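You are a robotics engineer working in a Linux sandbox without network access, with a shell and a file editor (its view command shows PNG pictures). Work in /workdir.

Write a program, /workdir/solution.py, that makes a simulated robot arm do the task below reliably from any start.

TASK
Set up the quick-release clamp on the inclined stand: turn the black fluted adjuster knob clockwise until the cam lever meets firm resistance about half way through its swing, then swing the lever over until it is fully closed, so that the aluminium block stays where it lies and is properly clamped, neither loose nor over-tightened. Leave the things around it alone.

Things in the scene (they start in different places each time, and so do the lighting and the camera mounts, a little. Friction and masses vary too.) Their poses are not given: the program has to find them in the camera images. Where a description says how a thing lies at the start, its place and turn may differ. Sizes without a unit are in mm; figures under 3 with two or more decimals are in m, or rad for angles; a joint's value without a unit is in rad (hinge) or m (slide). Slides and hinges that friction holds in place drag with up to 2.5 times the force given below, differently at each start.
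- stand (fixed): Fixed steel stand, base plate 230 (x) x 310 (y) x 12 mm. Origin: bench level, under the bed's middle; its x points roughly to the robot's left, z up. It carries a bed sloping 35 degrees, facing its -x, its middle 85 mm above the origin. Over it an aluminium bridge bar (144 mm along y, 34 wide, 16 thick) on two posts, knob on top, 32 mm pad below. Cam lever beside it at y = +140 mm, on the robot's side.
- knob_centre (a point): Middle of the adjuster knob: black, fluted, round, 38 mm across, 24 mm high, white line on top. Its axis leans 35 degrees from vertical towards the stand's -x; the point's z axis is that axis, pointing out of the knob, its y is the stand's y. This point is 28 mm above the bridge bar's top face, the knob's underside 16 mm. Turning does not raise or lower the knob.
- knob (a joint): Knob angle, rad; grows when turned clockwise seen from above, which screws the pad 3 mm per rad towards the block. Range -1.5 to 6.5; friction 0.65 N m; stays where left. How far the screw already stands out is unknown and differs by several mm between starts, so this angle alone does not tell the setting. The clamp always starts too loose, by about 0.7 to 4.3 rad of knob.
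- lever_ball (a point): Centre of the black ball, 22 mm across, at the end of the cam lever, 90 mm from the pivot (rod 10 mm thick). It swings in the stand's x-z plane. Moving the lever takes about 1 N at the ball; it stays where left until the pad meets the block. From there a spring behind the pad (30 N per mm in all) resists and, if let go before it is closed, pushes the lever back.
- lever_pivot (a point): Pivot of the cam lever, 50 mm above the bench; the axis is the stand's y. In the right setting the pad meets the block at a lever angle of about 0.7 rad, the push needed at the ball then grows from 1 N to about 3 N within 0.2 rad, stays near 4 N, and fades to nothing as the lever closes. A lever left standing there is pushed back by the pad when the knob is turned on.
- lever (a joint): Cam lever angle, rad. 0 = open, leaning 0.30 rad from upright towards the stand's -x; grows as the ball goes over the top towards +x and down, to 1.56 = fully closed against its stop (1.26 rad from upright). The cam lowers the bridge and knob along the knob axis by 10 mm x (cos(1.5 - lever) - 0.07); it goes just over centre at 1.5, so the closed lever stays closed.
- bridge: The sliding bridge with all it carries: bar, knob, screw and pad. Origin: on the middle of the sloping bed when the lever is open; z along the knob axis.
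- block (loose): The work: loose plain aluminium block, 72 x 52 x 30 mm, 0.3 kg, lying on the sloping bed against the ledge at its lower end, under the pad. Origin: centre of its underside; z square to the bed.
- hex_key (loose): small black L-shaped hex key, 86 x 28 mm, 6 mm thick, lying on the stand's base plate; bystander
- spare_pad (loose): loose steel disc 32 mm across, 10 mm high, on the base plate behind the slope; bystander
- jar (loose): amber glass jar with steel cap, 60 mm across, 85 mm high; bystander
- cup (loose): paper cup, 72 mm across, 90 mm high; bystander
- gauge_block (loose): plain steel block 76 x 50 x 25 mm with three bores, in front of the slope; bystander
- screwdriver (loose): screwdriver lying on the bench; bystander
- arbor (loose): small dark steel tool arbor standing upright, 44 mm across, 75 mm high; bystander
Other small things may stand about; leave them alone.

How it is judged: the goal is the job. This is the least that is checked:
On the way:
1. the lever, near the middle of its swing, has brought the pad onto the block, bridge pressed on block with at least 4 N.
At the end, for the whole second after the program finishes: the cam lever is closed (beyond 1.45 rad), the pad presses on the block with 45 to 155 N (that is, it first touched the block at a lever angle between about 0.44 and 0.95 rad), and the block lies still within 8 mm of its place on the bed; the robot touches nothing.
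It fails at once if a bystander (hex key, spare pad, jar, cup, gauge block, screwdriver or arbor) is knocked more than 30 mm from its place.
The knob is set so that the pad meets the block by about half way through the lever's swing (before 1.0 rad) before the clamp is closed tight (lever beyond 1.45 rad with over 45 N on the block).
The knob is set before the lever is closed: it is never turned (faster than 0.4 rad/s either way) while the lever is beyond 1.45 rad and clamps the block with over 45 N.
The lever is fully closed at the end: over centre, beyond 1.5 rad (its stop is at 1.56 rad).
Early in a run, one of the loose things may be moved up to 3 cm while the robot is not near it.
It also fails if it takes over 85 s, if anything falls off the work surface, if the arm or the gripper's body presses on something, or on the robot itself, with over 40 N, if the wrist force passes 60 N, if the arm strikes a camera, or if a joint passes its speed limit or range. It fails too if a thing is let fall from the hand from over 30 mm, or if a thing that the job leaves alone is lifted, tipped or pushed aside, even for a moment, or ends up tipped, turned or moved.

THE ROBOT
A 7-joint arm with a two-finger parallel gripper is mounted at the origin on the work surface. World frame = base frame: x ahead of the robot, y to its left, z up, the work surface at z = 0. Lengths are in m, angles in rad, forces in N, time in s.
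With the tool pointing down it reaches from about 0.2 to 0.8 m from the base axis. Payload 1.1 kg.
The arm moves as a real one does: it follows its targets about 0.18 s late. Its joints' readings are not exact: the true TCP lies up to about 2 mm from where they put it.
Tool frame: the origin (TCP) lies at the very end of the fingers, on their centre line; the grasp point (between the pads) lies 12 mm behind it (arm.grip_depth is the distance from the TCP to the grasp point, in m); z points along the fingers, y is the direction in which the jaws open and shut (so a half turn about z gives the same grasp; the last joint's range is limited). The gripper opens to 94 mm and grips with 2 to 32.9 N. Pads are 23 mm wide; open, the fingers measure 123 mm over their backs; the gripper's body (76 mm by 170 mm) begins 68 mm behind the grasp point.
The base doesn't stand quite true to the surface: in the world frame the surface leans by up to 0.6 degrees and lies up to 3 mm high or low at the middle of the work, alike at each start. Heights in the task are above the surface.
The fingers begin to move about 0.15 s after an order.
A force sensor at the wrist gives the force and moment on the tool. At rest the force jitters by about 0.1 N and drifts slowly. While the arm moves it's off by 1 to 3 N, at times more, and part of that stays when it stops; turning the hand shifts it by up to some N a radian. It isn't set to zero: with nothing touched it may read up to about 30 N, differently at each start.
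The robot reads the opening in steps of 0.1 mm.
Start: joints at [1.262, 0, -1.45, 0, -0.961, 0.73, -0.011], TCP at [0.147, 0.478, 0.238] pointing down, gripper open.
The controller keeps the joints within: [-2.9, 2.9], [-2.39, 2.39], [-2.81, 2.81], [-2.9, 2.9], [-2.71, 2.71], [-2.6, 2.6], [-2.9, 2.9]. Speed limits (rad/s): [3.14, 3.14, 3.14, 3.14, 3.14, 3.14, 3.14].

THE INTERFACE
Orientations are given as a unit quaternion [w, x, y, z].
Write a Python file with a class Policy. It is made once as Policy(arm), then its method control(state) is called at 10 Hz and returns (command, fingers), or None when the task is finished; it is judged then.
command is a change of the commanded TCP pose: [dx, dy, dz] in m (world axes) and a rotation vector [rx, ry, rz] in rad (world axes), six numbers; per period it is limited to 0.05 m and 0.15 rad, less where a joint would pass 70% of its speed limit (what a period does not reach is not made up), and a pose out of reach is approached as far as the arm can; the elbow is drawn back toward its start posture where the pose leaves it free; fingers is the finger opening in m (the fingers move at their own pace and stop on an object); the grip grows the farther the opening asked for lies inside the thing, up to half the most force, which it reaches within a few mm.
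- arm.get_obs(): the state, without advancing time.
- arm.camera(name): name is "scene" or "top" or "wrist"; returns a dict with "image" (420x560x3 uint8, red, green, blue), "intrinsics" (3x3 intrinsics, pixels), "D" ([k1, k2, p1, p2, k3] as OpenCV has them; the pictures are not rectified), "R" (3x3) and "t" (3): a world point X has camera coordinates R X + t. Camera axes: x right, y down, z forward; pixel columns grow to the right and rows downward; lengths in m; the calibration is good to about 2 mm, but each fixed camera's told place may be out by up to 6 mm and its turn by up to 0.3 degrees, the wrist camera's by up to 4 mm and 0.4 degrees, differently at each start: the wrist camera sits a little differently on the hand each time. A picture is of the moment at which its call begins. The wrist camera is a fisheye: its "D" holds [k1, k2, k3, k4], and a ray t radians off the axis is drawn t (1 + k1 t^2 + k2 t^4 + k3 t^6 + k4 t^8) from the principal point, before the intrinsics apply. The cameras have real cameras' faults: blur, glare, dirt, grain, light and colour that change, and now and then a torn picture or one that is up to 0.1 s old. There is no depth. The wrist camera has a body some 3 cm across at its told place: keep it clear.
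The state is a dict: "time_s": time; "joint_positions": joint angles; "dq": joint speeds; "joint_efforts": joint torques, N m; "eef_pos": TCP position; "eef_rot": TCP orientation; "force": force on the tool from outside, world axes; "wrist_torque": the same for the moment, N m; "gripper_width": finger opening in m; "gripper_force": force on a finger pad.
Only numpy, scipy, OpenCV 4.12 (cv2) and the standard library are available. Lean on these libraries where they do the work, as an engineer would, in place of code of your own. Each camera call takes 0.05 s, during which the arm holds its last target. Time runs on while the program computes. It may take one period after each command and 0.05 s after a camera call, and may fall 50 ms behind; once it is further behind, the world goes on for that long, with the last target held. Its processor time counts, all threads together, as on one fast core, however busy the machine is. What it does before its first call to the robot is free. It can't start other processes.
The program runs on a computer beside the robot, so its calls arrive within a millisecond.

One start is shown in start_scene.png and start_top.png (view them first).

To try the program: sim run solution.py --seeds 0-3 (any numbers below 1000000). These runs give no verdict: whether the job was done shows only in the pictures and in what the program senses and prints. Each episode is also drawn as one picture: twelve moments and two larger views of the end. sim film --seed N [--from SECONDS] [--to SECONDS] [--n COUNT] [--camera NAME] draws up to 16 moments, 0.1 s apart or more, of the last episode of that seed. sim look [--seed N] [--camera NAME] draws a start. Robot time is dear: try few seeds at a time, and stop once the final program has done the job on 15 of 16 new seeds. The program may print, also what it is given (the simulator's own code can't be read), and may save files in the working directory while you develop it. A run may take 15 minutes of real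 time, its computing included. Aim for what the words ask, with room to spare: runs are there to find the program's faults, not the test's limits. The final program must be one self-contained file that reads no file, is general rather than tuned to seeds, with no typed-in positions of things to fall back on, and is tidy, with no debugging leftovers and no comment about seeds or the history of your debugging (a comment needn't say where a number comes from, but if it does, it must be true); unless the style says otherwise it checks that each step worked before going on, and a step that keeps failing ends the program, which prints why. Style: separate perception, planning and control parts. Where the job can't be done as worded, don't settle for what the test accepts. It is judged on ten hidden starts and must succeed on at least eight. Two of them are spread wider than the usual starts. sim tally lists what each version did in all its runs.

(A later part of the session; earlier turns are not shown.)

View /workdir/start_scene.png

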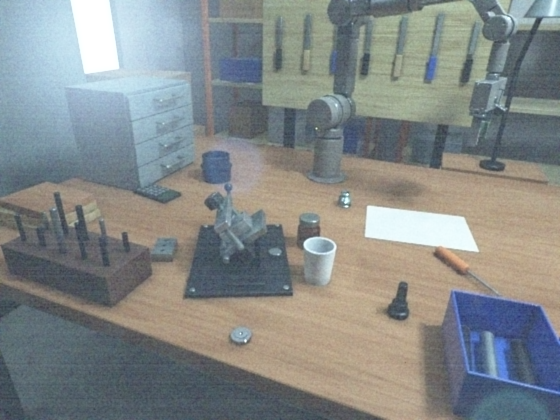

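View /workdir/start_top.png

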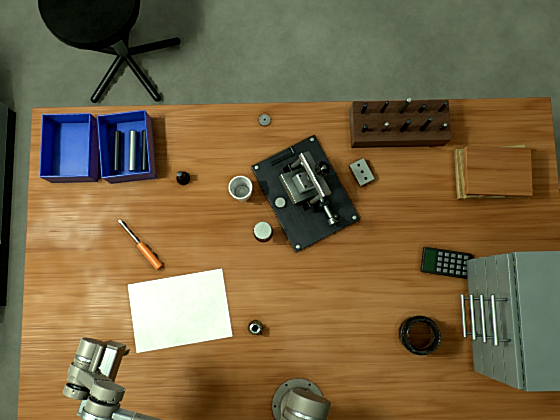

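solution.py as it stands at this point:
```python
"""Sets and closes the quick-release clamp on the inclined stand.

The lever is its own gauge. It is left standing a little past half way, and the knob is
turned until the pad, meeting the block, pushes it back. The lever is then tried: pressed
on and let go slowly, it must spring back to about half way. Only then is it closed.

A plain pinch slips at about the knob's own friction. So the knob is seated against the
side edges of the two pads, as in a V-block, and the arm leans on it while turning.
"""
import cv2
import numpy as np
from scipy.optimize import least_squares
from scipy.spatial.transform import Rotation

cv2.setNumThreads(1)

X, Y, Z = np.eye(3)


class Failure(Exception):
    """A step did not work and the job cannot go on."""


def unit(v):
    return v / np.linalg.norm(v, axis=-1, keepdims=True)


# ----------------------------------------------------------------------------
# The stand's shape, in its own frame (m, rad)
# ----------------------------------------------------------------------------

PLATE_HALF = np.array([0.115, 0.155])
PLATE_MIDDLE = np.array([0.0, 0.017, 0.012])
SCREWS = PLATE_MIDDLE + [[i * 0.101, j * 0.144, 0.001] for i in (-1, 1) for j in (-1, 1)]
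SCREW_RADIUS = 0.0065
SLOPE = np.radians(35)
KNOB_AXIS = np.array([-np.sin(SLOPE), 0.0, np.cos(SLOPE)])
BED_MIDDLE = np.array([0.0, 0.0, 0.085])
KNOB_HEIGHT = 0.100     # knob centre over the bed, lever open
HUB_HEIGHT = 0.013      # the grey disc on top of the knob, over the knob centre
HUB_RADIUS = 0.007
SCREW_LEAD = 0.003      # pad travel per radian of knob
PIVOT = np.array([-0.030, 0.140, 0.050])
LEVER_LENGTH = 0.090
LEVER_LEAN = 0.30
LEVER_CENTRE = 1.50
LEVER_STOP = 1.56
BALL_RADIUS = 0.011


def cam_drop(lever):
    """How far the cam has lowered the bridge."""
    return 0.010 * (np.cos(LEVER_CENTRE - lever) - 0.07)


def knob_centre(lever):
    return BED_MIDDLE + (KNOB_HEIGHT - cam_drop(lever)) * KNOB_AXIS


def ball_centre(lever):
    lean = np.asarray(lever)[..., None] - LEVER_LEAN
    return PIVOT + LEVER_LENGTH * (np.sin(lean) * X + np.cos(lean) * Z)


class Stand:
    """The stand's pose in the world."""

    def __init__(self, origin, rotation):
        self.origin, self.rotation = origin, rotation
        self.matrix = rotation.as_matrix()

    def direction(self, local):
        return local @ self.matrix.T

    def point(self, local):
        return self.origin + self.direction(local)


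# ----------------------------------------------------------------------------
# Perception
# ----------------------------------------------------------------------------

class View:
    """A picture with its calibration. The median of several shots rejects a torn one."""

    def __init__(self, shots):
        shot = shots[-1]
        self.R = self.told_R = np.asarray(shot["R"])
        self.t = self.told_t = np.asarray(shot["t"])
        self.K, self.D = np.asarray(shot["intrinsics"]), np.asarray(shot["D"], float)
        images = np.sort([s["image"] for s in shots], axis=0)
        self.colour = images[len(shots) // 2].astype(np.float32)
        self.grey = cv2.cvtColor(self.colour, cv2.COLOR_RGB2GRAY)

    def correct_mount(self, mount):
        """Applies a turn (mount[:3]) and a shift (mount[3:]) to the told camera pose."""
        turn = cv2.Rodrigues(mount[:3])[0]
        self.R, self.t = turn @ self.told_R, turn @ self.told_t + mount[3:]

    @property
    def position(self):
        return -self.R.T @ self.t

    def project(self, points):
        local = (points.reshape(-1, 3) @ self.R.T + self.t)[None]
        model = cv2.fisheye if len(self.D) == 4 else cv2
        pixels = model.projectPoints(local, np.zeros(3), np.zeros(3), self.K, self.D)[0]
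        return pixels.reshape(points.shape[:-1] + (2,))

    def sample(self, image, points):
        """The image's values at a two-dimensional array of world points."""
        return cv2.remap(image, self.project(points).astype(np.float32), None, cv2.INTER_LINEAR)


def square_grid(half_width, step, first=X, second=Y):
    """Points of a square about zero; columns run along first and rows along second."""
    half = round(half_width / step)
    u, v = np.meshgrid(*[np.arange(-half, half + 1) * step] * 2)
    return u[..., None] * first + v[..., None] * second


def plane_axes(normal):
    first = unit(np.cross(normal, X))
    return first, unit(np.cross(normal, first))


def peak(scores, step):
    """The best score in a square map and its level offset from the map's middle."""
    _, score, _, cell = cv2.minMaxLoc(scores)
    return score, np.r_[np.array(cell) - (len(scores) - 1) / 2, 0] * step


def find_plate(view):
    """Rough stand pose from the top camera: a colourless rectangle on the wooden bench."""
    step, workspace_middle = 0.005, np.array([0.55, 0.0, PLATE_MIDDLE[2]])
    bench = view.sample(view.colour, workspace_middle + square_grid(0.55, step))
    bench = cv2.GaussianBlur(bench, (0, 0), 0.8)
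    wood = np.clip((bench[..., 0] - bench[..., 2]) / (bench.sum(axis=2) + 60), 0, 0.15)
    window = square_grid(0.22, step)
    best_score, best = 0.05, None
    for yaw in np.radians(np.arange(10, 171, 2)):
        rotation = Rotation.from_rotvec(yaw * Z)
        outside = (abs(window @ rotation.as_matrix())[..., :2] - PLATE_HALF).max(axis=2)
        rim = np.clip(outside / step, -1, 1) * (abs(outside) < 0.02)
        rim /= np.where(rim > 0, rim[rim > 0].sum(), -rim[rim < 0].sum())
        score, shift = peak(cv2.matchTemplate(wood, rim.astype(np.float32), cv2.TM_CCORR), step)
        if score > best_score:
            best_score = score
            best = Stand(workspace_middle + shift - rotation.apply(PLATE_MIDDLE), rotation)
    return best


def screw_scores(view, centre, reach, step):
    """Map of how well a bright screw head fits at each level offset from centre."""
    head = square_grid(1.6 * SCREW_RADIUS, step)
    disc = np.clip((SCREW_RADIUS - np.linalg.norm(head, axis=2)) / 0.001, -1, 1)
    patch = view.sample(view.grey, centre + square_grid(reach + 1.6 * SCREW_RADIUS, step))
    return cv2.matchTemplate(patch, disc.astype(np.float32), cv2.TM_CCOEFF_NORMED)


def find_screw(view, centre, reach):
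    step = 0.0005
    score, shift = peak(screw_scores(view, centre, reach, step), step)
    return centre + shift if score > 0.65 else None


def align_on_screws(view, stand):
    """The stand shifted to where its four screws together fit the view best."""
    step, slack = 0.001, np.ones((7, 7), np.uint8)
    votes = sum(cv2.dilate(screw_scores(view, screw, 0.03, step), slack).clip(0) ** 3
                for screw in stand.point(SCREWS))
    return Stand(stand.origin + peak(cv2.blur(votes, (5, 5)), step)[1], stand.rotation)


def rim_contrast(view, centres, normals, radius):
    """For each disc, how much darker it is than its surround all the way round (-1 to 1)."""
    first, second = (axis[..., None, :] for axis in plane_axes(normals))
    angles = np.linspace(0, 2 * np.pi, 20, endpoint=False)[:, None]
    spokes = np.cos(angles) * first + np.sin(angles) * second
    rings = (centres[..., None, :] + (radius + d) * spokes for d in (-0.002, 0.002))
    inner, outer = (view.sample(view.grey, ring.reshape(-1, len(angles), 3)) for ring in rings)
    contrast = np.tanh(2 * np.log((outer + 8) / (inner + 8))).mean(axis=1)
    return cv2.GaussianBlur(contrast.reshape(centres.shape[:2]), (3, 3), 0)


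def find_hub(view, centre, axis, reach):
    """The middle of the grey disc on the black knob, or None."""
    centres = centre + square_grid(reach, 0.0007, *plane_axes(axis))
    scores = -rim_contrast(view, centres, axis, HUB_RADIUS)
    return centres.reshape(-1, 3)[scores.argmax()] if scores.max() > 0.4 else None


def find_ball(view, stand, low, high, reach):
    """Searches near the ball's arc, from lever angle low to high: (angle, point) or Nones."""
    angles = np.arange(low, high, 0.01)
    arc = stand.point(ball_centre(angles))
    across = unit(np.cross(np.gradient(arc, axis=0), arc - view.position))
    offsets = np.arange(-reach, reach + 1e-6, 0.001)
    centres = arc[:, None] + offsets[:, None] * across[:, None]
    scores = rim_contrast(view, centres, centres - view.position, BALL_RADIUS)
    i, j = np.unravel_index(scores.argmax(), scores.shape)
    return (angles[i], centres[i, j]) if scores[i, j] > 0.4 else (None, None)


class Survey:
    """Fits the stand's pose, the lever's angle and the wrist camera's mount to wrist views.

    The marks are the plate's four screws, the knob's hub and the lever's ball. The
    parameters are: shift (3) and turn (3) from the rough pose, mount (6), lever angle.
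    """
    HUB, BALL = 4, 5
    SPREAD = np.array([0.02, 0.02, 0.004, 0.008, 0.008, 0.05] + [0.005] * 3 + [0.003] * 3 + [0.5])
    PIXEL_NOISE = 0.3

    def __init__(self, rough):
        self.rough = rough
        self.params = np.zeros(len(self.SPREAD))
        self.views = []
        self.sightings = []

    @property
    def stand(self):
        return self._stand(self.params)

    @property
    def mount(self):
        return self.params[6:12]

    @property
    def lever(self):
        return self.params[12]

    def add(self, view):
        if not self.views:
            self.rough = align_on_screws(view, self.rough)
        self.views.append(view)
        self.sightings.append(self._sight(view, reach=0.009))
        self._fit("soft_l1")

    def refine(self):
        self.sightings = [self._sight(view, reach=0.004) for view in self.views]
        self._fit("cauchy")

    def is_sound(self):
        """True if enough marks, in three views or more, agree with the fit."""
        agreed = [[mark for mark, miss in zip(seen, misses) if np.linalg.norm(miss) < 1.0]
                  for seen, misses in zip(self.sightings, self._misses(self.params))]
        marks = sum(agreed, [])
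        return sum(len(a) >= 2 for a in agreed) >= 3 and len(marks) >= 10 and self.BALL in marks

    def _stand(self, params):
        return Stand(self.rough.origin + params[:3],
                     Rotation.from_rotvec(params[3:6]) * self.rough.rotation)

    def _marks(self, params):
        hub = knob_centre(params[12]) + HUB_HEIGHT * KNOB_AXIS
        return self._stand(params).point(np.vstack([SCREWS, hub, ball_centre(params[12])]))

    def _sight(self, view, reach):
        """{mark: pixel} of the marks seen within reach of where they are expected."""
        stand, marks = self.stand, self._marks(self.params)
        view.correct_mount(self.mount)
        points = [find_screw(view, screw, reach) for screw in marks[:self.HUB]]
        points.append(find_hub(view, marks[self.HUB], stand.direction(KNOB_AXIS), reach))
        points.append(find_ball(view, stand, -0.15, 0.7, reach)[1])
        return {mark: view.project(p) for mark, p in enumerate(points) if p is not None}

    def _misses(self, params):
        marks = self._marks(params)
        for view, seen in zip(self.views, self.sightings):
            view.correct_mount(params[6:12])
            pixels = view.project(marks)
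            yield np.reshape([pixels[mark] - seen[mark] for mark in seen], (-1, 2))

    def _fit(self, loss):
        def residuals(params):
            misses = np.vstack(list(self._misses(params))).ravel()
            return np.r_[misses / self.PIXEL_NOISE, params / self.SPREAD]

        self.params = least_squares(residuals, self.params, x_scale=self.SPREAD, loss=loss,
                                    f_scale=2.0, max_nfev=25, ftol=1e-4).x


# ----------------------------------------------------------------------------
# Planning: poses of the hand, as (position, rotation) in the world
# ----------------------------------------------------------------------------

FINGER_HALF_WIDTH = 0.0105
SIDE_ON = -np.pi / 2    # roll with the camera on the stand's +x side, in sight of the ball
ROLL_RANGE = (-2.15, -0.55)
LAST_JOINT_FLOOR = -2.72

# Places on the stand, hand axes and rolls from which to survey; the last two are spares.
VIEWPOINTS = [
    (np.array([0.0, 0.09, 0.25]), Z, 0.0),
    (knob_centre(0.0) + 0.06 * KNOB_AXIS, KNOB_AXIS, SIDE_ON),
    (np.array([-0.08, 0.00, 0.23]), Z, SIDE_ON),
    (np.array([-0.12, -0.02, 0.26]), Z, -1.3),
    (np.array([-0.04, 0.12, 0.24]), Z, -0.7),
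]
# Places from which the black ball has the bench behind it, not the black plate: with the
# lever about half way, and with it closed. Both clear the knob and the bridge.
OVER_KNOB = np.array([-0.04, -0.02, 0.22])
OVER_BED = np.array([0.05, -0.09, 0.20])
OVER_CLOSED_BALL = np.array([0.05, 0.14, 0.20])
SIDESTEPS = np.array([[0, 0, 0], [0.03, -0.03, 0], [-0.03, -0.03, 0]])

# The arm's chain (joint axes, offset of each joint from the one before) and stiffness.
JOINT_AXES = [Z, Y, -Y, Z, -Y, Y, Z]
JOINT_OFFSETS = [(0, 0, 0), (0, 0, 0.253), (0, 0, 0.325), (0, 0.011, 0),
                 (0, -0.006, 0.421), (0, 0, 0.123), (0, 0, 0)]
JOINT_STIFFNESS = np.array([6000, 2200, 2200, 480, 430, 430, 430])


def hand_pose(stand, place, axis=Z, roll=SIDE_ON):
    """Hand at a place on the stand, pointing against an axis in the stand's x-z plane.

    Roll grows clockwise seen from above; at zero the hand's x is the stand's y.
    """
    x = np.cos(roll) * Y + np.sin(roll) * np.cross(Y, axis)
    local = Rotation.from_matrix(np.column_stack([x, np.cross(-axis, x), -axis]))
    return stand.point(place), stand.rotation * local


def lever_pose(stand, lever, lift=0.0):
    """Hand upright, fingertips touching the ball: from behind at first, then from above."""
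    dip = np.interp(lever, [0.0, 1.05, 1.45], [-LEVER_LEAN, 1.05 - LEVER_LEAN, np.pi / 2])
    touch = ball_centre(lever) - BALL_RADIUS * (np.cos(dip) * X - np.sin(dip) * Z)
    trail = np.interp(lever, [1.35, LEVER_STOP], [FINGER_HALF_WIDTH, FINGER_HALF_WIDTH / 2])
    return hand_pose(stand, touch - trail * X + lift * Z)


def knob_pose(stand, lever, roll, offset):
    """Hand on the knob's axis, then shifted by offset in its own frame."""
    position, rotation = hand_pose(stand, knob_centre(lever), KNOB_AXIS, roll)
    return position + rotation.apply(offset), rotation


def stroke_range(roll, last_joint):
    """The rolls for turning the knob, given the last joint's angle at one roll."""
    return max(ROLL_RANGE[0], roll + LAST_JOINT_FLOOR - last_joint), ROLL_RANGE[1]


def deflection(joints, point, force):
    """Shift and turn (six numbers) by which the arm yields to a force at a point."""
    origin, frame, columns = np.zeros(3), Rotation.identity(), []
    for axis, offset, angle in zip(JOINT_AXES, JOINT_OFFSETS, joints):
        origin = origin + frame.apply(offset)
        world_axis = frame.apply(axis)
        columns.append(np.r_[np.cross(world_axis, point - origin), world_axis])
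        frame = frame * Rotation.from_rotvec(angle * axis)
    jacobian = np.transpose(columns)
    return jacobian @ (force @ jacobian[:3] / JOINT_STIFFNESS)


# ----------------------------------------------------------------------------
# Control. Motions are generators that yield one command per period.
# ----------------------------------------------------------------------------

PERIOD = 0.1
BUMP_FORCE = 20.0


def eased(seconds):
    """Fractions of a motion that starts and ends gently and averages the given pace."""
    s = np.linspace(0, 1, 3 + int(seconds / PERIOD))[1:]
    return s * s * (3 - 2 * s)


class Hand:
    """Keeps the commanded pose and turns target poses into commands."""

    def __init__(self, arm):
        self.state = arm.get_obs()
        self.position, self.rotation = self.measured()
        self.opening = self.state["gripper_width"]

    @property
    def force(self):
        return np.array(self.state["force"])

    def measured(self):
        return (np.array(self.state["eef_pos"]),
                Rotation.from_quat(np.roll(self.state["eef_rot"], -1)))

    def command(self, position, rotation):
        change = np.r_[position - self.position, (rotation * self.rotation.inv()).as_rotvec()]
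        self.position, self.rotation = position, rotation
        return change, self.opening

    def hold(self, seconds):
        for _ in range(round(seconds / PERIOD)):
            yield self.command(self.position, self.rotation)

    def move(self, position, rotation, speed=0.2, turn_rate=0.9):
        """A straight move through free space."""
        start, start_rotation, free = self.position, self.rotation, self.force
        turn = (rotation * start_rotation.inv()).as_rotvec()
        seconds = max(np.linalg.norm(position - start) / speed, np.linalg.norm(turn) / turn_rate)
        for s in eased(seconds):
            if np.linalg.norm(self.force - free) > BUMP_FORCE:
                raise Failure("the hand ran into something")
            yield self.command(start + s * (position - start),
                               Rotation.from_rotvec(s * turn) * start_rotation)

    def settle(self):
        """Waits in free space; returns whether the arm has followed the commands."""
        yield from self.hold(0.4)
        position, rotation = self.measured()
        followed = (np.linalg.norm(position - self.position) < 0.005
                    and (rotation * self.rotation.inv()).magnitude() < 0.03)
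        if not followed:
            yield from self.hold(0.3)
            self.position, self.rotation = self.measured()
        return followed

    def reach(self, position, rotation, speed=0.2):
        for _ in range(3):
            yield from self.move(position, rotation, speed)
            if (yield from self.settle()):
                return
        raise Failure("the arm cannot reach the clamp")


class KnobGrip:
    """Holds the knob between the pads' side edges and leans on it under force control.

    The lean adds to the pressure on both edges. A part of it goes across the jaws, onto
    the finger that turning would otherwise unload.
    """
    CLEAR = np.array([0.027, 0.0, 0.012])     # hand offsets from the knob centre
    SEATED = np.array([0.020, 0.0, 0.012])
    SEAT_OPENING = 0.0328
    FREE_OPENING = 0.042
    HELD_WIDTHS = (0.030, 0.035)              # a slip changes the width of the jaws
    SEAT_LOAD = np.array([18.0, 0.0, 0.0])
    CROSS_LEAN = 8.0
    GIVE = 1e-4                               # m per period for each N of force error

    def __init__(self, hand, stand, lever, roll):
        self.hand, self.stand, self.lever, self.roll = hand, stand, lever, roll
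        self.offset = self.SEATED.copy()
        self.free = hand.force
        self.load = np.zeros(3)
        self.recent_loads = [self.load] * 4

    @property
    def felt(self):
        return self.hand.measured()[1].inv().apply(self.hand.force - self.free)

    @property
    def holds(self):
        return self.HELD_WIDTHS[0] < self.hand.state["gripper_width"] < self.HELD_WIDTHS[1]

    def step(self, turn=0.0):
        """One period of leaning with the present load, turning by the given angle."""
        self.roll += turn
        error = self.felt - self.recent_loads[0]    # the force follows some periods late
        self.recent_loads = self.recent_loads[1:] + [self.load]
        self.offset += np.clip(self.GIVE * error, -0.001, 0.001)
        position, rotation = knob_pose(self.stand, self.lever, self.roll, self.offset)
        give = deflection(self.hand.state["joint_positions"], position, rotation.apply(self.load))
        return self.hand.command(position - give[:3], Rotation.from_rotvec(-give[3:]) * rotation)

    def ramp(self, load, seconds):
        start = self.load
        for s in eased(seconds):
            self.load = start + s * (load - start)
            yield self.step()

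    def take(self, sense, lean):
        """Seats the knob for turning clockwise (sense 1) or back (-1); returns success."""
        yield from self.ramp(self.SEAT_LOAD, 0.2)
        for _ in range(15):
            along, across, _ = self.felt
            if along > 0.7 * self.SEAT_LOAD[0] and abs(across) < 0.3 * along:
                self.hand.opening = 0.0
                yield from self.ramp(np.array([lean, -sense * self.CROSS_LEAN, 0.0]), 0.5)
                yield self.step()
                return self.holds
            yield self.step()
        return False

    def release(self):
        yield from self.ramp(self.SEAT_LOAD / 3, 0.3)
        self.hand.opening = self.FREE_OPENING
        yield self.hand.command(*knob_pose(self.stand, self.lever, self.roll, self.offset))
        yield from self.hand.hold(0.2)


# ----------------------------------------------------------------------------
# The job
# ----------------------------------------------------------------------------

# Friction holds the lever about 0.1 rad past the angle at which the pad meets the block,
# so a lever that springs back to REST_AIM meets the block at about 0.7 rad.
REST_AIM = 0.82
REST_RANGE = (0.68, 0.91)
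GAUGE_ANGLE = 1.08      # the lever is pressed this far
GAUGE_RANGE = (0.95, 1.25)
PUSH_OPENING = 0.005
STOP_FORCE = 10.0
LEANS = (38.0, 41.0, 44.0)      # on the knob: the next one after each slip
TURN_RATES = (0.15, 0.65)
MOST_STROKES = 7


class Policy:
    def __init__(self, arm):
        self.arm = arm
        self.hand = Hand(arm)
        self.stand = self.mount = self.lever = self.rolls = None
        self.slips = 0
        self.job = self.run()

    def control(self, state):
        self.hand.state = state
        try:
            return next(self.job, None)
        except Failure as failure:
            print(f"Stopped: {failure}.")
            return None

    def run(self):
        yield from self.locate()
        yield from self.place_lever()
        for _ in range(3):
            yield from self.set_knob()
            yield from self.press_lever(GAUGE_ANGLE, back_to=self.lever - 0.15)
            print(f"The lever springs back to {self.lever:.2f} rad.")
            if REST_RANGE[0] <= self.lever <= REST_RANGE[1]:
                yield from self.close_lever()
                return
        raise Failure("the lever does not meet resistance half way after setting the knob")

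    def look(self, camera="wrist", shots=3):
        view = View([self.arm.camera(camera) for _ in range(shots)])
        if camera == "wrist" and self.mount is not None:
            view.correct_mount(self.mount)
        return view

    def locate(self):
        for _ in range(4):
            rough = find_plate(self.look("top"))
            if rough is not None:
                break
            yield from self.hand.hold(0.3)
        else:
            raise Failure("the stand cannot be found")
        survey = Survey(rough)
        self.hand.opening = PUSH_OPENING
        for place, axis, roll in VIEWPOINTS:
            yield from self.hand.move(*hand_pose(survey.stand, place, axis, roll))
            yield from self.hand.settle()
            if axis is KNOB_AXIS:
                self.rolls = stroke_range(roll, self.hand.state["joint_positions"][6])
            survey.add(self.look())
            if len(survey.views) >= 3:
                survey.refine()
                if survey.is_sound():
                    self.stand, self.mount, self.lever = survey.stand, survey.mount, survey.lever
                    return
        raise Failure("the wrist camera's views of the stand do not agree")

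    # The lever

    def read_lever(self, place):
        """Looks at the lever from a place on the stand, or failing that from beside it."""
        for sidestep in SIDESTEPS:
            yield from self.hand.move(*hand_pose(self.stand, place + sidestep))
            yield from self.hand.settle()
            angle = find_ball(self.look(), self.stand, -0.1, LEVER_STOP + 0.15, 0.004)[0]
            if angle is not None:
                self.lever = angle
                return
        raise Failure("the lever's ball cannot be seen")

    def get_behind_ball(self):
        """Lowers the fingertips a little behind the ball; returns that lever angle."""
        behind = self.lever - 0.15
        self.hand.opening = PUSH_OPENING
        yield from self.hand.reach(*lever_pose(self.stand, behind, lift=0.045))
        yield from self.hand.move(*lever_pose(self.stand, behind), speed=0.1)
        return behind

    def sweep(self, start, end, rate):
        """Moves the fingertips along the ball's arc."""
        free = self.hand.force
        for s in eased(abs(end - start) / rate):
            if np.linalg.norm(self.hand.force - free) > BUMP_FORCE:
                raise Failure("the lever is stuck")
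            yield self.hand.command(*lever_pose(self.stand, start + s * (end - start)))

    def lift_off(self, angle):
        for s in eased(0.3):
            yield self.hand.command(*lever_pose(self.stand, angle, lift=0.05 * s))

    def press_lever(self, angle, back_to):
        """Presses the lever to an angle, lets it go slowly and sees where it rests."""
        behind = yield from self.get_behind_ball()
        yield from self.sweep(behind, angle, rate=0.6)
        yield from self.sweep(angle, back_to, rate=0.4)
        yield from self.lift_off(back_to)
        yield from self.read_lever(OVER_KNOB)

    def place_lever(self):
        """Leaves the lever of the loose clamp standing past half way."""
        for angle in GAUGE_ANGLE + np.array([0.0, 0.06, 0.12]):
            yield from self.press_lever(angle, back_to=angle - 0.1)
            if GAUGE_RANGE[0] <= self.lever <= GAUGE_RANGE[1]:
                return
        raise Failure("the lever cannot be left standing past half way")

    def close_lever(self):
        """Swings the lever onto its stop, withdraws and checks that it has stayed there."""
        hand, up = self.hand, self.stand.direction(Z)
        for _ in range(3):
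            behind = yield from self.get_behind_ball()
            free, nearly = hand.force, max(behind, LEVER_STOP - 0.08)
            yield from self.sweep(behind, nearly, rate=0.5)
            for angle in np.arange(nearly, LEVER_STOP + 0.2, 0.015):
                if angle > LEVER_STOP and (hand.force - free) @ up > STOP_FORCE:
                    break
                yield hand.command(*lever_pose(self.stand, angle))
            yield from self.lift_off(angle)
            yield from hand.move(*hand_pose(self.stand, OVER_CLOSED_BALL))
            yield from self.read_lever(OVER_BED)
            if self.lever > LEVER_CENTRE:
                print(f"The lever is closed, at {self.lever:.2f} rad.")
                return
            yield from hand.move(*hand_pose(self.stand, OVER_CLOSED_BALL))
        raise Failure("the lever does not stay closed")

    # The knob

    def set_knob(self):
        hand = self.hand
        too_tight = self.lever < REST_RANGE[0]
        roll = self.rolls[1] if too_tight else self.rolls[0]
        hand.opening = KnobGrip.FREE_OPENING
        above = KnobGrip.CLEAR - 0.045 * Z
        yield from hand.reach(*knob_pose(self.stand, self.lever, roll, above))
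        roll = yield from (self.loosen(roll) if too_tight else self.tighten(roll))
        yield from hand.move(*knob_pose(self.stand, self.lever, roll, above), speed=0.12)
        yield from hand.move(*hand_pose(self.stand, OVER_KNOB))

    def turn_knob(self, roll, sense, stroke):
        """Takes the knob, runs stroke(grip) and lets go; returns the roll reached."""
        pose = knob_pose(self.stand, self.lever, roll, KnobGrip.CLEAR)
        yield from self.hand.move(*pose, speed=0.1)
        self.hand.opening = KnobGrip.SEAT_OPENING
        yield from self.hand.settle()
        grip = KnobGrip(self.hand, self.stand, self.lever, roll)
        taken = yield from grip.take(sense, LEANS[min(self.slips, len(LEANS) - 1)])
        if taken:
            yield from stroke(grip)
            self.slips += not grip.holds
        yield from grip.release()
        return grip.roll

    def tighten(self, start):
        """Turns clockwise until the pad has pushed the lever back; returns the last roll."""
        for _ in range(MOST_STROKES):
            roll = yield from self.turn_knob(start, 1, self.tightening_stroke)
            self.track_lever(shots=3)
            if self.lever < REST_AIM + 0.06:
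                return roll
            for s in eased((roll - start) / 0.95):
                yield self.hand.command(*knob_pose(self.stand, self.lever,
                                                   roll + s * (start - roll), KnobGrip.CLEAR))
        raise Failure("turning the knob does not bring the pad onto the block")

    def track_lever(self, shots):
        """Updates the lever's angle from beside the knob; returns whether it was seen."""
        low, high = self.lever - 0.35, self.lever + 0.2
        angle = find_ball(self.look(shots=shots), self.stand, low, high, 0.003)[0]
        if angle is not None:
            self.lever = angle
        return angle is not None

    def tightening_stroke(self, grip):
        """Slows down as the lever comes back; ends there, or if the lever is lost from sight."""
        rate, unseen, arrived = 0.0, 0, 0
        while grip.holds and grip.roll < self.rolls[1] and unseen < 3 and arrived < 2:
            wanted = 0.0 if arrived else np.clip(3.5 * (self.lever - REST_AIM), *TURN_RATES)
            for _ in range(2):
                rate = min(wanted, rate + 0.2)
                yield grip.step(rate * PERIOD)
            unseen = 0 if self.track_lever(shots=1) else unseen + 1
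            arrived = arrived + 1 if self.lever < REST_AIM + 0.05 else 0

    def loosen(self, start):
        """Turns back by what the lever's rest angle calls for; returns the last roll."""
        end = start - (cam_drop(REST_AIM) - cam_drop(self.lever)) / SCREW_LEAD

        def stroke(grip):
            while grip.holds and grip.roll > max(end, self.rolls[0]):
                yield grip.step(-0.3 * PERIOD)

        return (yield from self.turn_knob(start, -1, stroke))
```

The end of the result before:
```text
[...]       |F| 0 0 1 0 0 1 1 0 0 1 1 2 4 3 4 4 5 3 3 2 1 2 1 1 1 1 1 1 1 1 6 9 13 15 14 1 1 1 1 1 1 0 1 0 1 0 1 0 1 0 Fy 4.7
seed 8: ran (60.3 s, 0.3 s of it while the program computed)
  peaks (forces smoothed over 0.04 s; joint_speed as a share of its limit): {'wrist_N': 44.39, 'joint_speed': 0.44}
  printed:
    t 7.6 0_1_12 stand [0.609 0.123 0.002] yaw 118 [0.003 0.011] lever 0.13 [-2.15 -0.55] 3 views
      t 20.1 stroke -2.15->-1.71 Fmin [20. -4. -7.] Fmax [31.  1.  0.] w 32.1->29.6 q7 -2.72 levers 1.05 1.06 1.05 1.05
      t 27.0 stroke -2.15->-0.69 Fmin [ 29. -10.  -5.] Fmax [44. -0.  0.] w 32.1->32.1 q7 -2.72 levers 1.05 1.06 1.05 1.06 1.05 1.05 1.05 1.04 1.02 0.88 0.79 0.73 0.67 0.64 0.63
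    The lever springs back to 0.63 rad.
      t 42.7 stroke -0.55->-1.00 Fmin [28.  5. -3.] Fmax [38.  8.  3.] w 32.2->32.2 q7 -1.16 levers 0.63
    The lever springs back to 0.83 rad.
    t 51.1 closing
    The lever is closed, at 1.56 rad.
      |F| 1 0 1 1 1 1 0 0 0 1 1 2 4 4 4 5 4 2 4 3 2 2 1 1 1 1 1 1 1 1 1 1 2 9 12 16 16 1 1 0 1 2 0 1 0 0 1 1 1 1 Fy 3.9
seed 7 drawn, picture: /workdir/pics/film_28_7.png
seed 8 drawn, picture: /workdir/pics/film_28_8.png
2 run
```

```bash
cd /workdir; python3 - <<'E'
s=open('solution.py').read()
def rep(a,b):
    global s
    assert s.count(a)==1,a
    s=s.replace(a,b)
rep("KNOB_AXIS, KNOB_AXIS, SIDE_ON),","KNOB_AXIS, KNOB_AXIS, -1.25),")
rep("ROLL_RANGE = (-2.15, -0.55)\n","ROLL_RANGE = (-2.15, -0.55)     # rolls on the knob at which the ball stays in sight\n")
rep("        self.offset = self.SEATED.copy()\n        self.free = hand.force\n","        self.offset = self.SEATED.copy()\n        self.free = hand.force                # the sensor's reading with nothing touched\n")
rep("# The job\n","# The job: the order of the steps and their checks\n")
open('solution.py','w').write(s)
E
sed -n '255,440p' solution.py; awk 'length>100' solution.py; python3 -m pyflakes solution.py 2>&1 | head -3; sim run solution.py --seeds 100-107
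```

```text
    def _marks(self, params):
        hub = knob_centre(params[12]) + HUB_HEIGHT * KNOB_AXIS
        return self._stand(params).point(np.vstack([SCREWS, hub, ball_centre(params[12])]))

    def _sight(self, view, reach):
        """{mark: pixel} of the marks seen within reach of where they are expected."""
        stand, marks = self.stand, self._marks(self.params)
        view.correct_mount(self.mount)
        points = [find_screw(view, screw, reach) for screw in marks[:self.HUB]]
        points.append(find_hub(view, marks[self.HUB], stand.direction(KNOB_AXIS), reach))
        points.append(find_ball(view, stand, -0.15, 0.7, reach)[1])
        return {mark: view.project(p) for mark, p in enumerate(points) if p is not None}

    def _misses(self, params):
        marks = self._marks(params)
        for view, seen in zip(self.views, self.sightings):
            view.correct_mount(params[6:12])
            pixels = view.project(marks)
            yield np.reshape([pixels[mark] - seen[mark] for mark in seen], (-1, 2))

    def _fit(self, loss):
        def residuals(params):
            misses = np.vstack(list(self._misses(params))).ravel()
            return np.r_[misses / self.PIXEL_NOISE, params / self.SPREAD]

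        self.params = least_squares(residuals, self.params, x_scale=self.SPREAD, loss=loss,
                                    f_scale=2.0, max_nfev=25, ftol=1e-4).x


# ----------------------------------------------------------------------------
# Planning: poses of the hand, as (position, rotation) in the world
# ----------------------------------------------------------------------------

FINGER_HALF_WIDTH = 0.0105
SIDE_ON = -np.pi / 2    # roll with the camera on the stand's +x side, in sight of the ball
ROLL_RANGE = (-2.15, -0.55)     # rolls on the knob at which the ball stays in sight
LAST_JOINT_FLOOR = -2.72

# Places on the stand, hand axes and rolls from which to survey; the last two are spares.
VIEWPOINTS = [
    (np.array([0.0, 0.09, 0.25]), Z, 0.0),
    (knob_centre(0.0) + 0.06 * KNOB_AXIS, KNOB_AXIS, -1.25),
    (np.array([-0.08, 0.00, 0.23]), Z, SIDE_ON),
    (np.array([-0.12, -0.02, 0.26]), Z, -1.3),
    (np.array([-0.04, 0.12, 0.24]), Z, -0.7),
]
# Places from which the black ball has the bench behind it, not the black plate: with the
# lever about half way, and with it closed. Both clear the knob and the bridge.
OVER_KNOB = np.array([-0.04, -0.02, 0.22])
OVER_BED = np.array([0.05, -0.09, 0.20])
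OVER_CLOSED_BALL = np.array([0.05, 0.14, 0.20])
SIDESTEPS = np.array([[0, 0, 0], [0.03, -0.03, 0], [-0.03, -0.03, 0]])

# The arm's chain (joint axes, offset of each joint from the one before) and stiffness.
JOINT_AXES = [Z, Y, -Y, Z, -Y, Y, Z]
JOINT_OFFSETS = [(0, 0, 0), (0, 0, 0.253), (0, 0, 0.325), (0, 0.011, 0),
                 (0, -0.006, 0.421), (0, 0, 0.123), (0, 0, 0)]
JOINT_STIFFNESS = np.array([6000, 2200, 2200, 480, 430, 430, 430])


def hand_pose(stand, place, axis=Z, roll=SIDE_ON):
    """Hand at a place on the stand, pointing against an axis in the stand's x-z plane.

    Roll grows clockwise seen from above; at zero the hand's x is the stand's y.
    """
    x = np.cos(roll) * Y + np.sin(roll) * np.cross(Y, axis)
    local = Rotation.from_matrix(np.column_stack([x, np.cross(-axis, x), -axis]))
    return stand.point(place), stand.rotation * local


def lever_pose(stand, lever, lift=0.0):
    """Hand upright, fingertips touching the ball: from behind at first, then from above."""
    dip = np.interp(lever, [0.0, 1.05, 1.45], [-LEVER_LEAN, 1.05 - LEVER_LEAN, np.pi / 2])
    touch = ball_centre(lever) - BALL_RADIUS * (np.cos(dip) * X - np.sin(dip) * Z)
    trail = np.interp(lever, [1.35, LEVER_STOP], [FINGER_HALF_WIDTH, FINGER_HALF_WIDTH / 2])
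    return hand_pose(stand, touch - trail * X + lift * Z)


def knob_pose(stand, lever, roll, offset):
    """Hand on the knob's axis, then shifted by offset in its own frame."""
    position, rotation = hand_pose(stand, knob_centre(lever), KNOB_AXIS, roll)
    return position + rotation.apply(offset), rotation


def stroke_range(roll, last_joint):
    """The rolls for turning the knob, given the last joint's angle at one roll."""
    return max(ROLL_RANGE[0], roll + LAST_JOINT_FLOOR - last_joint), ROLL_RANGE[1]


def deflection(joints, point, force):
    """Shift and turn (six numbers) by which the arm yields to a force at a point."""
    origin, frame, columns = np.zeros(3), Rotation.identity(), []
    for axis, offset, angle in zip(JOINT_AXES, JOINT_OFFSETS, joints):
        origin = origin + frame.apply(offset)
        world_axis = frame.apply(axis)
        columns.append(np.r_[np.cross(world_axis, point - origin), world_axis])
        frame = frame * Rotation.from_rotvec(angle * axis)
    jacobian = np.transpose(columns)
    return jacobian @ (force @ jacobian[:3] / JOINT_STIFFNESS)


# ----------------------------------------------------------------------------
# Control. Motions are generators that yield one command per period.
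# ----------------------------------------------------------------------------

PERIOD = 0.1
BUMP_FORCE = 20.0


def eased(seconds):
    """Fractions of a motion that starts and ends gently and averages the given pace."""
    s = np.linspace(0, 1, 3 + int(seconds / PERIOD))[1:]
    return s * s * (3 - 2 * s)


class Hand:
    """Keeps the commanded pose and turns target poses into commands."""

    def __init__(self, arm):
        self.state = arm.get_obs()
        self.position, self.rotation = self.measured()
        self.opening = self.state["gripper_width"]

    @property
    def force(self):
        return np.array(self.state["force"])

    def measured(self):
        return (np.array(self.state["eef_pos"]),
                Rotation.from_quat(np.roll(self.state["eef_rot"], -1)))

    def command(self, position, rotation):
        change = np.r_[position - self.position, (rotation * self.rotation.inv()).as_rotvec()]
        self.position, self.rotation = position, rotation
        return change, self.opening

    def hold(self, seconds):
        for _ in range(round(seconds / PERIOD)):
            yield self.command(self.position, self.rotation)

    def move(self, position, rotation, speed=0.2, turn_rate=0.9):
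        """A straight move through free space."""
        start, start_rotation, free = self.position, self.rotation, self.force
        turn = (rotation * start_rotation.inv()).as_rotvec()
        seconds = max(np.linalg.norm(position - start) / speed, np.linalg.norm(turn) / turn_rate)
        for s in eased(seconds):
            if np.linalg.norm(self.force - free) > BUMP_FORCE:
                raise Failure("the hand ran into something")
            yield self.command(start + s * (position - start),
                               Rotation.from_rotvec(s * turn) * start_rotation)

    def settle(self):
        """Waits in free space; returns whether the arm has followed the commands."""
        yield from self.hold(0.4)
        position, rotation = self.measured()
        followed = (np.linalg.norm(position - self.position) < 0.005
                    and (rotation * self.rotation.inv()).magnitude() < 0.03)
        if not followed:
            yield from self.hold(0.3)
            self.position, self.rotation = self.measured()
        return followed

    def reach(self, position, rotation, speed=0.2):
        for _ in range(3):
            yield from self.move(position, rotation, speed)
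            if (yield from self.settle()):
                return
        raise Failure("the arm cannot reach the clamp")


class KnobGrip:
    """Holds the knob between the pads' side edges and leans on it under force control.

    The lean adds to the pressure on both edges. A part of it goes across the jaws, onto
    the finger that turning would otherwise unload.
    """
    CLEAR = np.array([0.027, 0.0, 0.012])     # hand offsets from the knob centre
    SEATED = np.array([0.020, 0.0, 0.012])
    SEAT_OPENING = 0.0328
    FREE_OPENING = 0.042
    HELD_WIDTHS = (0.030, 0.035)              # a slip changes the width of the jaws
    SEAT_LOAD = np.array([18.0, 0.0, 0.0])
    CROSS_LEAN = 8.0
    GIVE = 1e-4                               # m per period for each N of force error

    def __init__(self, hand, stand, lever, roll):
seed 100: ran (39.83 s, 0.48 s of it while the program computed)
  peaks (forces smoothed over 0.04 s; joint_speed as a share of its limit): {'wrist_N': 42.44, 'joint_speed': 0.41}
  printed:
    The lever springs back to 0.84 rad.
    The lever is closed, at 1.55 rad.
seed 101: ran (44.59 s, 0.49 s of it while the program computed)
  peaks (forces smoothed over 0.04 s; joint_speed as a share of its limit): {'wrist_N': 44.25, 'joint_speed': 0.4}
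  printed:
    The lever springs back to 0.78 rad.
    The lever is closed, at 1.55 rad.
seed 102: ran (53.18 s, 0.62 s of it while the program computed)
  peaks (forces smoothed over 0.04 s; joint_speed as a share of its limit): {'wrist_N': 42.96, 'joint_speed': 0.47}
  printed:
    The lever springs back to 0.79 rad.
    The lever is closed, at 1.55 rad.
seed 103: ran (45.62 s, 0.57 s of it while the program computed)
  peaks (forces smoothed over 0.04 s; joint_speed as a share of its limit): {'wrist_N': 45.69, 'joint_speed': 0.45}
  printed:
    The lever springs back to 0.77 rad.
    The lever is closed, at 1.56 rad.
seed 104: ran (52.76 s, 0.41 s of it while the program computed)
  peaks (forces smoothed over 0.04 s; joint_speed as a share of its limit): {'wrist_N': 48.58, 'joint_speed': 0.52}
  printed:
    The lever springs back to 0.77 rad.
    The lever is closed, at 1.56 rad.
seed 105: ran (46.9 s, 0.25 s of it while the program computed)
  peaks (forces smoothed over 0.04 s; joint_speed as a share of its limit): {'wrist_N': 45.64, 'joint_speed': 0.47}
  printed:
    The lever springs back to 0.87 rad.
    The lever is closed, at 1.54 rad.
seed 106: ran (38.95 s, 0.35 s of it while the program computed)
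  peaks (forces smoothed over 0.04 s; joint_speed as a share of its limit): {'wrist_N': 42.08, 'joint_speed': 0.41}
  printed:
    The lever springs back to 0.81 rad.
    The lever is closed, at 1.54 rad.
seed 107: ran (52.03 s, 0.33 s of it while the program computed)
  peaks (forces smoothed over 0.04 s; joint_speed as a share of its limit): {'wrist_N': 44.68, 'joint_speed': 0.4}
  printed:
    The lever springs back to 0.79 rad.
    The lever is closed, at 1.55 rad.
seed 100 drawn, picture: /workdir/pics/film_36_100.png
seed 101 drawn, picture: /workdir/pics/film_36_101.png
seed 102 drawn, picture: /workdir/pics/film_36_102.png
seed 103 drawn, picture: /workdir/pics/film_36_103.png
seed 104 drawn, picture: /workdir/pics/film_36_104.png
seed 105 drawn, picture: /workdir/pics/film_36_105.png
seed 106 drawn, picture: /workdir/pics/film_36_106.png
seed 107 drawn, picture: /workdir/pics/film_36_107.png
8 run
```

```bash
cd /workdir; sim run solution.py --seeds 108-115; sim tally; python3 - <<'E'
import cv2,glob,numpy as np
for name,rng in(('a',range(100,108)),('b',range(108,116))):
    L=[]
    for s in rng:
        im=cv2.imread(glob.glob(f'pics/film_*_{s}.png')[0])
        t=np.hstack([im[60:210,50:290],im[510:660,950:1190]]);t=cv2.resize(t,None,fx=2,fy=2,interpolation=cv2.INTER_CUBIC)
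        cv2.putText(t,f'{s} start / end',(5,290),0,.7,(0,255,255),2);L.append(t)
    cv2.imwrite(f'pics/{name}.png',np.vstack([np.hstack(L[i:i+2]) for i in range(0,8,2)]))
E
```

View /workdir/pics/a.png

View /workdir/pics/b.png

```text
seed 108: ran (46.6 s, 0.35 s of it while the program computed)
  peaks (forces smoothed over 0.04 s; joint_speed as a share of its limit): {'wrist_N': 44.48, 'joint_speed': 0.41}
  printed:
    The lever springs back to 0.78 rad.
    The lever is closed, at 1.55 rad.
seed 109: ran (47.31 s, 0.31 s of it while the program computed)
  peaks (forces smoothed over 0.04 s; joint_speed as a share of its limit): {'wrist_N': 44.5, 'joint_speed': 0.43}
  printed:
    The lever springs back to 0.78 rad.
    The lever is closed, at 1.56 rad.
seed 110: ran (38.92 s, 0.32 s of it while the program computed)
  peaks (forces smoothed over 0.04 s; joint_speed as a share of its limit): {'wrist_N': 44.48, 'joint_speed': 0.44}
  printed:
    The lever springs back to 0.80 rad.
    The lever is closed, at 1.55 rad.
seed 111: ran (45.43 s, 0.43 s of it while the program computed)
  peaks (forces smoothed over 0.04 s; joint_speed as a share of its limit): {'wrist_N': 46.12, 'joint_speed': 0.46}
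  printed:
    The lever springs back to 0.75 rad.
    The lever is closed, at 1.56 rad.
seed 112: ran (53.76 s, 0.11 s of it while the program computed)
  peaks (forces smoothed over 0.04 s; joint_speed as a share of its limit): {'wrist_N': 49.48, 'joint_speed': 0.51}
  printed:
    The lever springs back to 0.76 rad.
    The lever is closed, at 1.54 rad.
seed 113: ran (38.16 s, 0.31 s of it while the program computed)
  peaks (forces smoothed over 0.04 s; joint_speed as a share of its limit): {'wrist_N': 43.99, 'joint_speed': 0.42}
  printed:
    The lever springs back to 0.77 rad.
    The lever is closed, at 1.56 rad.
seed 114: ran (46.73 s, 0.53 s of it while the program computed)
  peaks (forces smoothed over 0.04 s; joint_speed as a share of its limit): {'wrist_N': 43.3, 'joint_speed': 0.41}
  printed:
    The lever springs back to 0.79 rad.
    The lever is closed, at 1.54 rad.
seed 115: ran (44.38 s, 0.57 s of it while the program computed)
  peaks (forces smoothed over 0.04 s; joint_speed as a share of its limit): {'wrist_N': 43.31, 'joint_speed': 0.39}
  printed:
    The lever springs back to 0.79 rad.
    The lever is closed, at 1.54 rad.
seed 108 drawn, picture: /workdir/pics/film_44_108.png
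seed 109 drawn, picture: /workdir/pics/film_44_109.png
seed 110 drawn, picture: /workdir/pics/film_44_110.png
seed 111 drawn, picture: /workdir/pics/film_44_111.png
seed 112 drawn, picture: /workdir/pics/film_44_112.png
seed 113 drawn, picture: /workdir/pics/film_44_113.png
seed 114 drawn, picture: /workdir/pics/film_44_114.png
seed 115 drawn, picture: /workdir/pics/film_44_115.png
8 run
version 1, dev/p0.py: 8 runs, on seeds 0-7; peak wrist force 0 N, highest fall 0 mm, largest shift of a thing to be left alone 0 mm
version 2, dev/run.py: 2 runs, on seeds 0-1; peak wrist force 1 N, highest fall 0 mm, largest shift of a thing to be left alone 0 mm
version 3, dev/run.py: 1 runs, on seeds 1; peak wrist force 16 N, highest fall 0 mm, largest shift of a thing to be left alone 0 mm
version 4, dev/run.py: 3 runs, on seeds 0-2; peak wrist force 60 N, highest fall 0 mm, largest shift of a thing to be left alone 0 mm
version 5, dev/run.py: 4 runs, on seeds 0,3-5; peak wrist force 16 N, highest fall 0 mm, largest shift of a thing to be left alone 0 mm
version 6, dev/run.py: 2 runs, on seeds 3,5; peak wrist force 49 N, highest fall 0 mm, largest shift of a thing to be left alone 0 mm
version 7, dev/run.py: 2 runs, on seeds 3,5; peak wrist force 44 N, highest fall 0 mm, largest shift of a thing to be left alone 0 mm
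version 8, dev/run.py: 4 runs, on seeds 0,3,5-6; peak wrist force 47 N, highest fall 0 mm, largest shift of a thing to be left alone 0 mm
version 9, dev/run2.py: 2 runs, on seeds 7-8; peak wrist force 46 N, highest fall 0 mm, largest shift of a thing to be left alone 0 mm
version 10, solution.py as it stands: 16 runs, on seeds 100-115; peak wrist force 50 N, highest fall 0 mm, largest shift of a thing to be left alone 0 mm
```

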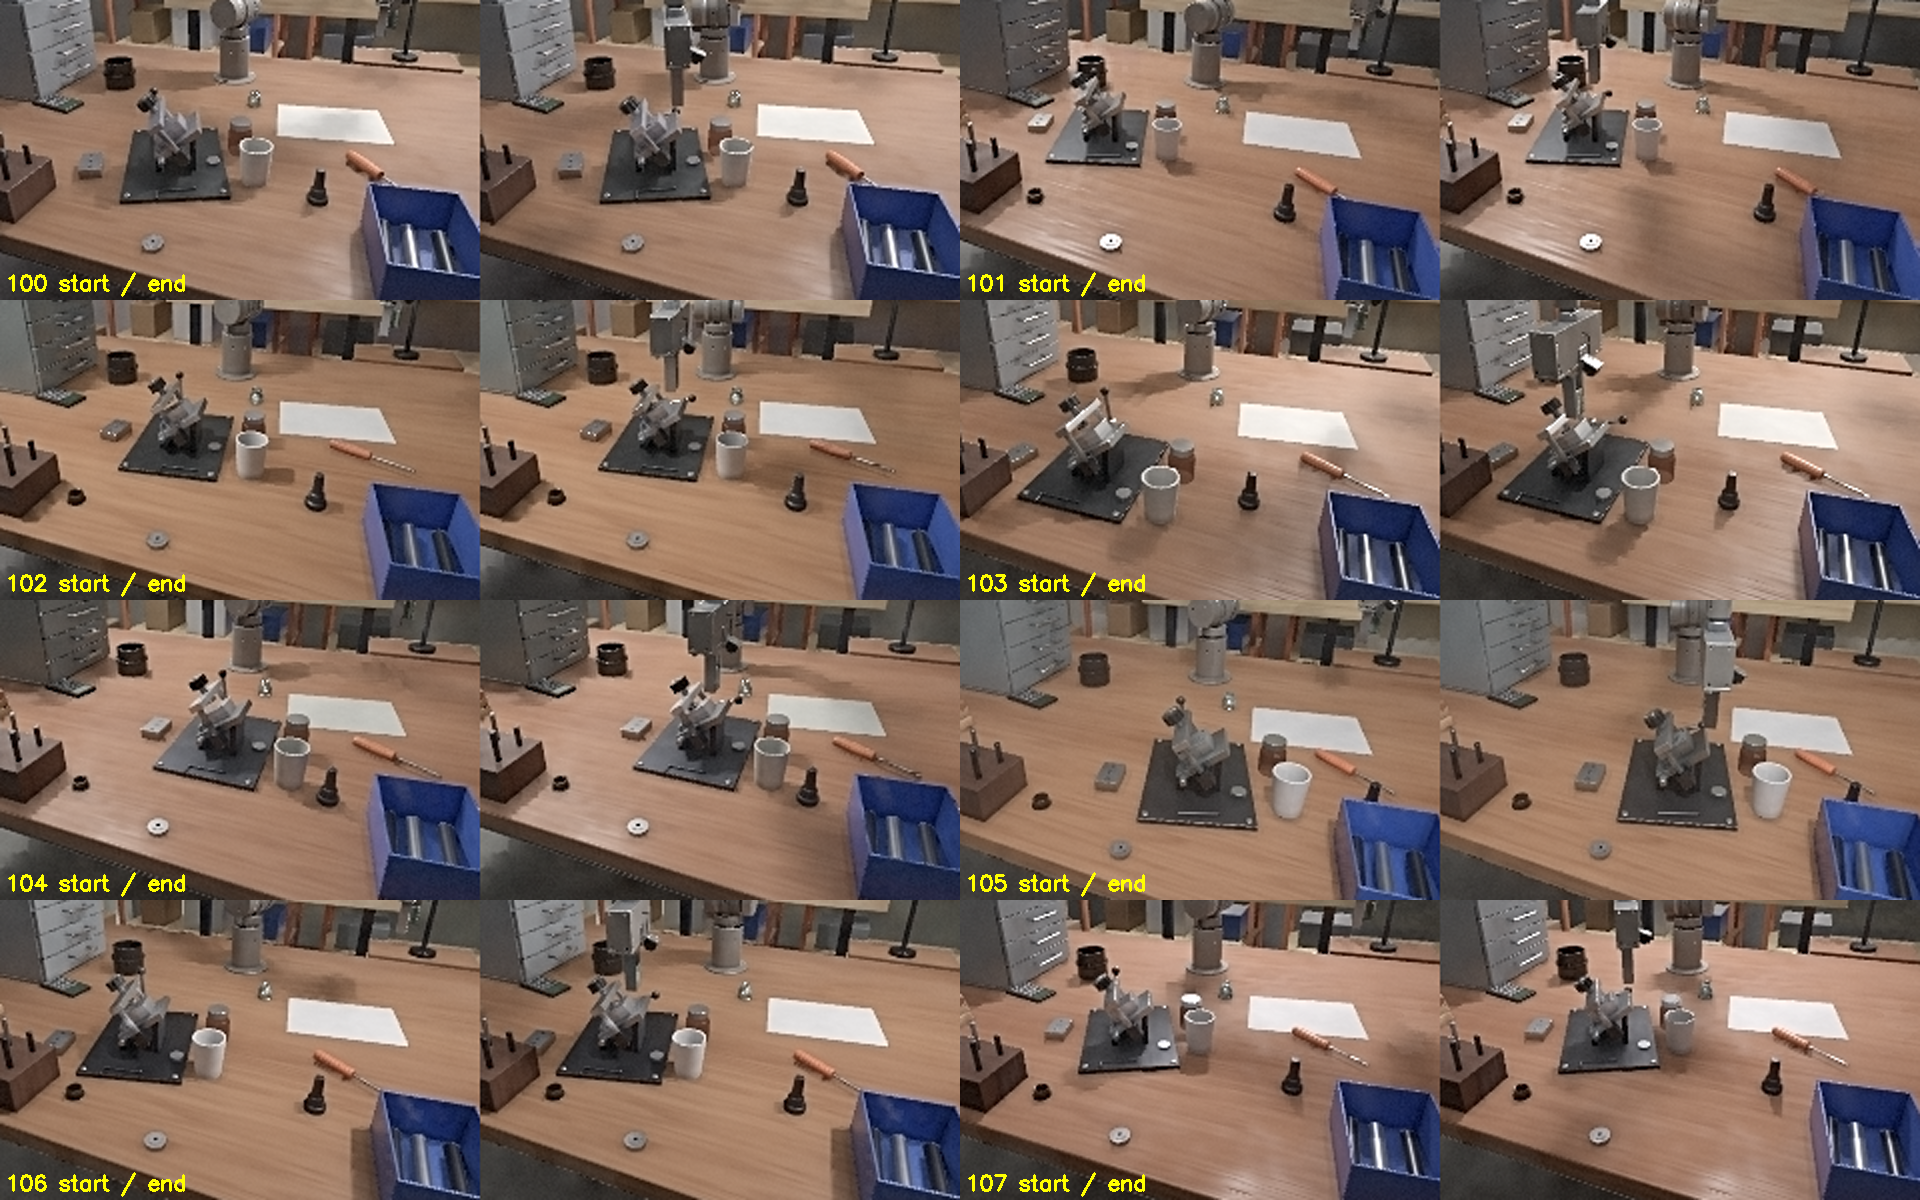

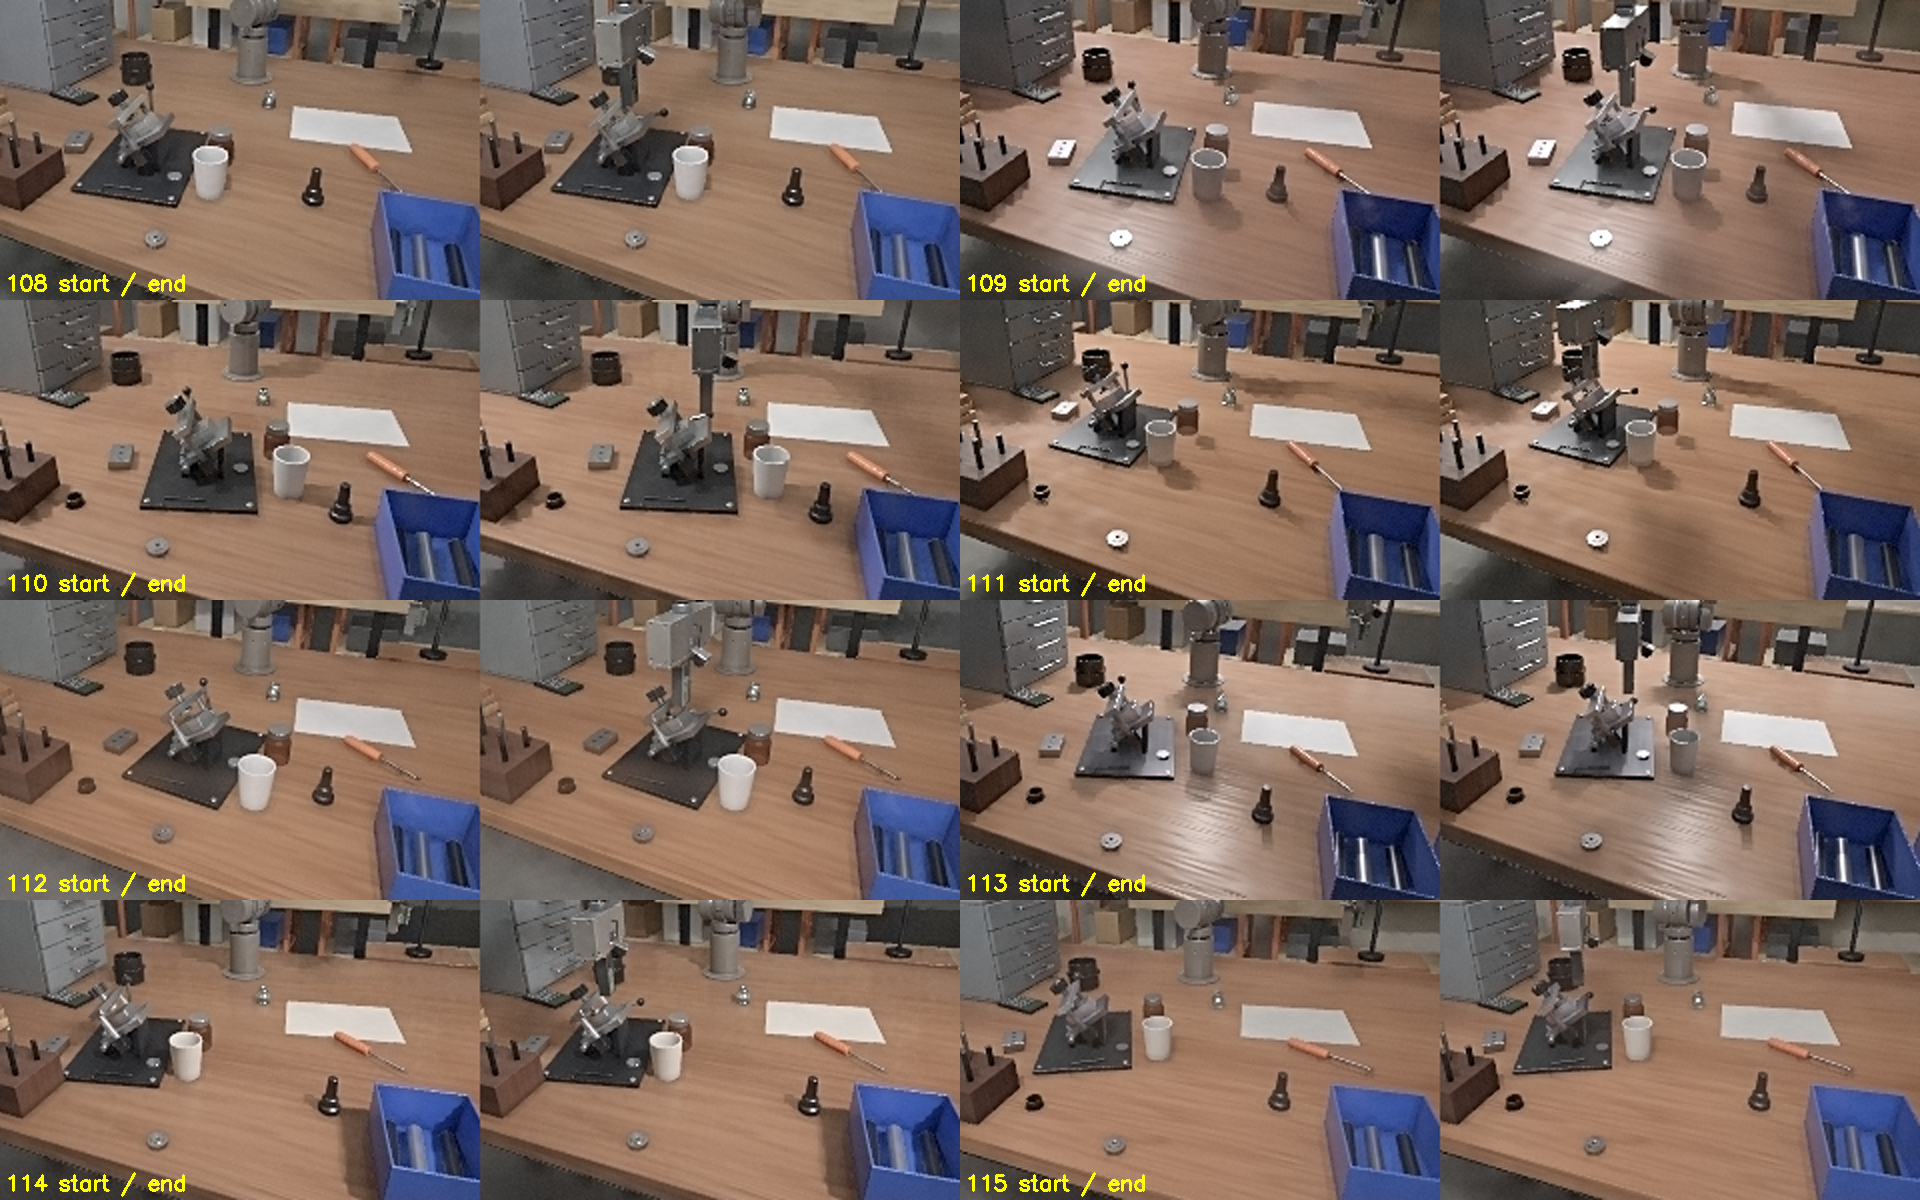

